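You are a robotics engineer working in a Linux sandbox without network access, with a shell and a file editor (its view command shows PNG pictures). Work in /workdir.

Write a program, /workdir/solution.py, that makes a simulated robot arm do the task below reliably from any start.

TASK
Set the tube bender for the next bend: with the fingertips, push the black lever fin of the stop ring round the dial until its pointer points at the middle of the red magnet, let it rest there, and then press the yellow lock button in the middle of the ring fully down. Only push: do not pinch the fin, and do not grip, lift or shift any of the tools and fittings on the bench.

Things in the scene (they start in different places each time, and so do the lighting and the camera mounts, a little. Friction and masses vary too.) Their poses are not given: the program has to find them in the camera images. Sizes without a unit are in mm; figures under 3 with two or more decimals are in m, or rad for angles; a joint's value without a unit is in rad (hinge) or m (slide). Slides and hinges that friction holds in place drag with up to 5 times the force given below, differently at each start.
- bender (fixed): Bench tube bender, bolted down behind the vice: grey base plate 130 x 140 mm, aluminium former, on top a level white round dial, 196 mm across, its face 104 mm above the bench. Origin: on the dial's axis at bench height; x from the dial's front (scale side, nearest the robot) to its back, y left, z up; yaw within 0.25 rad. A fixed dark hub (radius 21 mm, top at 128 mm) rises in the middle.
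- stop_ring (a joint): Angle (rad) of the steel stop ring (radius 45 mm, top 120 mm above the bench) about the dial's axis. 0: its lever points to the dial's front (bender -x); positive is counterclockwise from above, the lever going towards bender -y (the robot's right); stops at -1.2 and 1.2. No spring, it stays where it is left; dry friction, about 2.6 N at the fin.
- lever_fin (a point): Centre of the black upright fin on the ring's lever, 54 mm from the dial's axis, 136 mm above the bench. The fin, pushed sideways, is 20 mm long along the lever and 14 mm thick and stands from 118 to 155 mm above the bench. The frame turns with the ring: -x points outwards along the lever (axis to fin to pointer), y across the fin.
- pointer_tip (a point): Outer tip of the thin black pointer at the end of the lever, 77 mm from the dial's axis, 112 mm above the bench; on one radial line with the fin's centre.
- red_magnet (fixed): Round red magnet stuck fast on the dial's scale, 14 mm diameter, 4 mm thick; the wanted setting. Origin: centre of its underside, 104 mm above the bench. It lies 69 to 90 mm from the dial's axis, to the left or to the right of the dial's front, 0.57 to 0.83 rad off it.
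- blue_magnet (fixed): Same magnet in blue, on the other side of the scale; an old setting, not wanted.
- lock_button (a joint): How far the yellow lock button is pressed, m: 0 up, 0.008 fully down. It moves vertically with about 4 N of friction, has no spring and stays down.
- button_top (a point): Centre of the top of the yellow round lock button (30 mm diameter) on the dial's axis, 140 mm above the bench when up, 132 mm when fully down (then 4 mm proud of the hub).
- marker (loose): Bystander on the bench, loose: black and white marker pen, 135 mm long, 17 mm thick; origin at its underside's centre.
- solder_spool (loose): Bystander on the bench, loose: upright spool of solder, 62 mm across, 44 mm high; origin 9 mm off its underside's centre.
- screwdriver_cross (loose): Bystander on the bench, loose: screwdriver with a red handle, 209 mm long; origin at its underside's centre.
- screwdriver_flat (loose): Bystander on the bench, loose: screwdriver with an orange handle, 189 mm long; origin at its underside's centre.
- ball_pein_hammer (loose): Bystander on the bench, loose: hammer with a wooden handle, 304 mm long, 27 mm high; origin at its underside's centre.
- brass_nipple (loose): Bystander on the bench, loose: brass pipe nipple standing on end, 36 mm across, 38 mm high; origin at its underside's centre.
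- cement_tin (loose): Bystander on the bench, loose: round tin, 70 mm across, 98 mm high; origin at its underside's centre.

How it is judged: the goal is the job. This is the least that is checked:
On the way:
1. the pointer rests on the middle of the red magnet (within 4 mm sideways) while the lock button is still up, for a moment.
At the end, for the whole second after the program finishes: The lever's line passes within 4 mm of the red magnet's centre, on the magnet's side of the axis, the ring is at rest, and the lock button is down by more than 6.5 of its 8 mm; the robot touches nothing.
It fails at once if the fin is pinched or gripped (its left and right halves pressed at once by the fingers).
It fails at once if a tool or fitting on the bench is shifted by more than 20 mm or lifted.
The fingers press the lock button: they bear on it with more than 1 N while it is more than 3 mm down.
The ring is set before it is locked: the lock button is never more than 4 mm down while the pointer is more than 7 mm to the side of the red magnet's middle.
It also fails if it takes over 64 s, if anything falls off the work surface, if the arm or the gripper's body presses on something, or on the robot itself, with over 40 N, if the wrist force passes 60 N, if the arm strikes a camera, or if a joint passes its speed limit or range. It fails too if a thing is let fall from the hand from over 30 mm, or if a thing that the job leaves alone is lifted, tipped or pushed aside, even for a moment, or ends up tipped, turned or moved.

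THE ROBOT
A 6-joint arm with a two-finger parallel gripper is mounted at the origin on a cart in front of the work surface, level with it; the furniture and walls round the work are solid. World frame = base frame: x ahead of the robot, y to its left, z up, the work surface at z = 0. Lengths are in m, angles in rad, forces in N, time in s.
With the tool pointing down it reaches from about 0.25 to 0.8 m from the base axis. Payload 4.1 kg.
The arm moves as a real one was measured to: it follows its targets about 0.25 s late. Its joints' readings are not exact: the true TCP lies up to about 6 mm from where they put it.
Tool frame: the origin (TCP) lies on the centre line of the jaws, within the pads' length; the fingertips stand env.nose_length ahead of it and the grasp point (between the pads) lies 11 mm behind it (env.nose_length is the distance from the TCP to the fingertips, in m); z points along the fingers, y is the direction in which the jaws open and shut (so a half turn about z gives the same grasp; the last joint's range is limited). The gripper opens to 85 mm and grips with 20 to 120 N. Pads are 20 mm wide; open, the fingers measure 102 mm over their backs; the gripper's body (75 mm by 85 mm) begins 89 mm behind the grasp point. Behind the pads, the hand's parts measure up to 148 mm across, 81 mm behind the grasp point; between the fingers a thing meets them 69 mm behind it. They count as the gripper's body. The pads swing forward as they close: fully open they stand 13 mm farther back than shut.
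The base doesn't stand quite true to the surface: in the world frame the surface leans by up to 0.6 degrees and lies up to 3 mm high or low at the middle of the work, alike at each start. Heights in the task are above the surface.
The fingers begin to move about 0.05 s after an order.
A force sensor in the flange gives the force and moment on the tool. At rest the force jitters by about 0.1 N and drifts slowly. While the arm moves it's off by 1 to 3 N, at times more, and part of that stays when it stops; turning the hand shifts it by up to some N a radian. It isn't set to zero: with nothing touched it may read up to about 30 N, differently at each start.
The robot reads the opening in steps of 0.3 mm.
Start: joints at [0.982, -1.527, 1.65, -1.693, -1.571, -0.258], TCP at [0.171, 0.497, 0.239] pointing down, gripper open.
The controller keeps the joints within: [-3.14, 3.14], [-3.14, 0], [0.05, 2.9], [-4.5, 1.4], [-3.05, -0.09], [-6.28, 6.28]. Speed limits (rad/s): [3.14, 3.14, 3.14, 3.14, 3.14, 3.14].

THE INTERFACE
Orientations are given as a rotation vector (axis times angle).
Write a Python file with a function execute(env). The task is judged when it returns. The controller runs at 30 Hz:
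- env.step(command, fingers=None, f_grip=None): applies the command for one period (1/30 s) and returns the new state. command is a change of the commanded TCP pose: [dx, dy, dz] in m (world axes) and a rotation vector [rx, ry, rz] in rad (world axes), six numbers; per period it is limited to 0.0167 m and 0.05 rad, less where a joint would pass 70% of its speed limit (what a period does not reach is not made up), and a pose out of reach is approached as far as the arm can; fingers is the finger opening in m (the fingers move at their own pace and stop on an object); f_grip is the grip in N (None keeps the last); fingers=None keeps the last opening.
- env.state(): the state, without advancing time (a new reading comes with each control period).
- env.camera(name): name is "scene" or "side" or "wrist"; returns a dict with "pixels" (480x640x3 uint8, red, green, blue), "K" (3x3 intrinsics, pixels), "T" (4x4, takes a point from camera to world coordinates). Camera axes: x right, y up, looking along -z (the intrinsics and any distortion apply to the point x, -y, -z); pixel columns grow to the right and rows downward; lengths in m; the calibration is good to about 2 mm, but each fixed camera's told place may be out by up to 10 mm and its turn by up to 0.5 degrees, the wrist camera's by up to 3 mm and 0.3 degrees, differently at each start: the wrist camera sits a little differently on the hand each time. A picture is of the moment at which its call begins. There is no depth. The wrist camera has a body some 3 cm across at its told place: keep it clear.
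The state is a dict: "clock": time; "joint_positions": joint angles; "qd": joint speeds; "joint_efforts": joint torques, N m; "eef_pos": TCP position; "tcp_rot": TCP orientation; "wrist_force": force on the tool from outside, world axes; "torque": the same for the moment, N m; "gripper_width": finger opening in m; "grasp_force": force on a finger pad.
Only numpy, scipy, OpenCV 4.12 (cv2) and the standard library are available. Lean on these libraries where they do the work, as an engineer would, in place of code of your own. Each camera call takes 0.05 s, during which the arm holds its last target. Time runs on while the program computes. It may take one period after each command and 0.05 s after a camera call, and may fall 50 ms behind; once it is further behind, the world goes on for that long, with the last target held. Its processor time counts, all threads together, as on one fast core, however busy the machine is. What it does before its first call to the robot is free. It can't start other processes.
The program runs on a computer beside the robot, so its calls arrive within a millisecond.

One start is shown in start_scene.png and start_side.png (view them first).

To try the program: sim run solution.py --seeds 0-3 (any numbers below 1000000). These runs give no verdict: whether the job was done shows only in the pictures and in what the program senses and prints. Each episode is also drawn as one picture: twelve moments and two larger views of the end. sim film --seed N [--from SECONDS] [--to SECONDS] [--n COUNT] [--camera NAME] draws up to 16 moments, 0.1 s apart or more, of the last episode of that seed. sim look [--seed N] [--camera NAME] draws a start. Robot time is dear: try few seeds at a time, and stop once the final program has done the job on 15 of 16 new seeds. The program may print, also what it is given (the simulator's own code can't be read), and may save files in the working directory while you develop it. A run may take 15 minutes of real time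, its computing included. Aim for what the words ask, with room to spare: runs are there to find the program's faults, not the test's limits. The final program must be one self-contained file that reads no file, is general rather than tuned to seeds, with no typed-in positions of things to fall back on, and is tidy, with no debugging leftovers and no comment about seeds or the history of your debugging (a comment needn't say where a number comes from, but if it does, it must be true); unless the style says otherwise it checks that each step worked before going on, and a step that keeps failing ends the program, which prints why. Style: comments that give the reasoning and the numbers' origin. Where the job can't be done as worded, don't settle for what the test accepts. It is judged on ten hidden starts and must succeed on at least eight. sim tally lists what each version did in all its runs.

View /workdir/start_scene.png

View /workdir/start_side.png

```bash
cd /workdir; ls -la; sim --help; python3 -V
```

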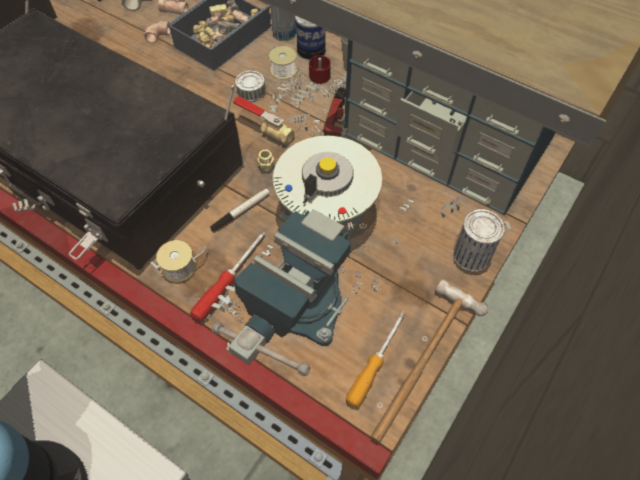

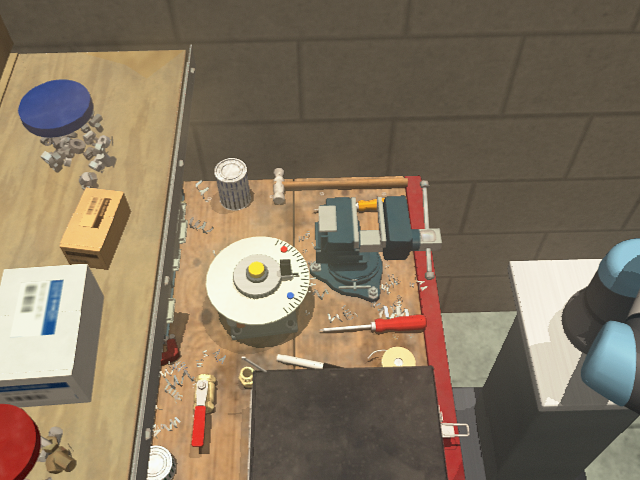

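```text
total 848
drwxr-xr-x  3 agent agent   4096 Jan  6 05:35 .
drwxr-xr-x 23 root  root    4096 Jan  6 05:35 ..
drwxr-xr-x  2 agent agent   4096 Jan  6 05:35 pics
-rw-r--r--  1 agent agent 415709 Jan  1  1970 start_scene.png
-rw-r--r--  1 agent agent 436062 Jan  1  1970 start_side.png
usage: sim [-h] {run,look,film,tally} ...

positional arguments:
  {run,look,film,tally}

options:
  -h, --help            show this help message and exit
Python 3.13.15
```

```bash
cd /workdir; sim run --help; sim look --help; sim film --help; ls pics
cat > probe.py <<'E'
import numpy as np, cv2, pickle
def execute(env):
    s=env.state(); print(s); print(env.nose_length, [a for a in dir(env) if not a.startswith('_')])
    d={}
    for n in ['scene','side','wrist']:
        c=env.camera(n); d[n]=c
        print(n,{k:v for k,v in c.items() if k!='pixels'})
    import time
    pickle.dump((s,d),open('probe_%d.pkl'%(time.time()*1000),'wb'))
E
sim run probe.py --seeds 0; ls . pics
```

```text
usage: sim run [-h] [--seeds SEEDS] [--film] program

positional arguments:
  program

options:
  -h, --help     show this help message and exit
  --seeds SEEDS
  --film
usage: sim look [-h] [--seed SEED] [--camera CAMERA]

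options:
  -h, --help       show this help message and exit
  --seed SEED
  --camera CAMERA
usage: sim film [-h] [--seed SEED] [--from START] [--to STOP] [--n N]
                [--camera CAMERA]

options:
  -h, --help       show this help message and exit
  --seed SEED
  --from START
  --to STOP
  --n N
  --camera CAMERA
seed 0: ran (1.45 s)
  peaks (forces smoothed over 0.04 s; joint_speed as a share of its limit): {'wrist_N': 0.02, 'joint_speed': 0.0}
  printed:
    {'clock': 0.0, 'joint_positions': array([ 0.9819  , -1.527096,  1.649604, -1.6932  , -1.5708  , -0.258108]), 'qd': array([ 1.50010120e-03, -9.78067402e-04, -3.43605056e-03, -1.01847231e-03,
           -2.90240910e-03, -6.44526021e-05]), 'joint_efforts': array([ 2.01282275e-01, -2.49100634e+01, -2.29741638e+01, -2.53691276e+00,
            5.34927431e-03,  6.28632650e-03]), 'eef_pos': array([0.1705144 , 0.49652362, 0.23915472]), 'tcp_rot': array([ 2.55683442e+00,  1.82536256e+00, -1.51216684e-04]), 'wrist_force': array([  7.95558776,  14.82709294, -24.80580985]), 'torque': array([ 0.36211513, -0.46469963, -0.16102393]), 'grasp_force': 0.0, 'gripper_width': 0.085412}
    0.008 ['Unreachable', 'camera', 'nose_length', 'state', 'step']
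    scene {'K': array([[590.54906848,   0.        , 324.14811305],
           [  0.        , 590.54906848, 236.74264481],
           [  0.        ,   0.        ,   1.        ]]), 'T': array([[ 0.50124791,  0.72383184, -0.47414976,  0.08748694],
           [-0.86502306,  0.40520587, -0.29587718, -0.43904802],
           [-0.02203706,  0.5584583 ,  0.82923983,  0.9100142 ],
           [ 0.        ,  0.        ,  0.        ,  1.        ]])}
    side {'K': array([[682.31868585,   0.        , 318.21406029],
           [  0.        , 682.31868585, 235.63542334],
           [  0.        ,   0.        ,   1.        ]]), 'T': array([[-0.99990648,  0.00207235, -0.0135181 ,  0.53680941],
           [-0.00943082, -0.8203236 ,  0.57182186,  0.60765046],
           [-0.0099042 ,  0.57189587,  0.82026643,  1.18845863],
           [ 0.        ,  0.        ,  0.        ,  1.        ]])}
    wrist {'K': array([[355.16541579,   0.        , 322.7043058 ],
           [  0.        , 355.16541579, 241.52837469],
           [  0.        ,   0.        ,   1.        ]]), 'T': array([[ 0.94624025,  0.3152852 ,  0.07228159,  0.1768208 ],
           [-0.32346254,  0.92149756,  0.21497498,  0.5661686 ],
           [ 0.00117111, -0.22679836,  0.97394103,  0.42040245],
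           [ 0.        ,  0.        ,  0.        ,  1.        ]])}
1 run
.:
pics
probe.py
probe_1799213772817.pkl
start_scene.png
start_side.png

pics:
```

```bash
cd /workdir; for s in 1 2 3 4 5 6; do sim look --seed $s; done; ls . pics; python3 -c "
import pickle,cv2,glob
s,d=pickle.load(open(glob.glob('probe_*.pkl')[0],'rb'))
cv2.imwrite('w.png',np.hstack([d[n]['pixels'][:,:,::-1] for n in d])) if (np:=__import__('numpy')) else 0
"
```

View /workdir/w.png

```text
picture: /workdir/pics/look_1.png
picture: /workdir/pics/look_2.png
picture: /workdir/pics/look_3.png
picture: /workdir/pics/look_4.png
picture: /workdir/pics/look_5.png
picture: /workdir/pics/look_6.png
.:
pics
probe.py
probe_1799213772817.pkl
start_scene.png
start_side.png

pics:
look_1.png
look_2.png
look_3.png
look_4.png
look_5.png
look_6.png
```

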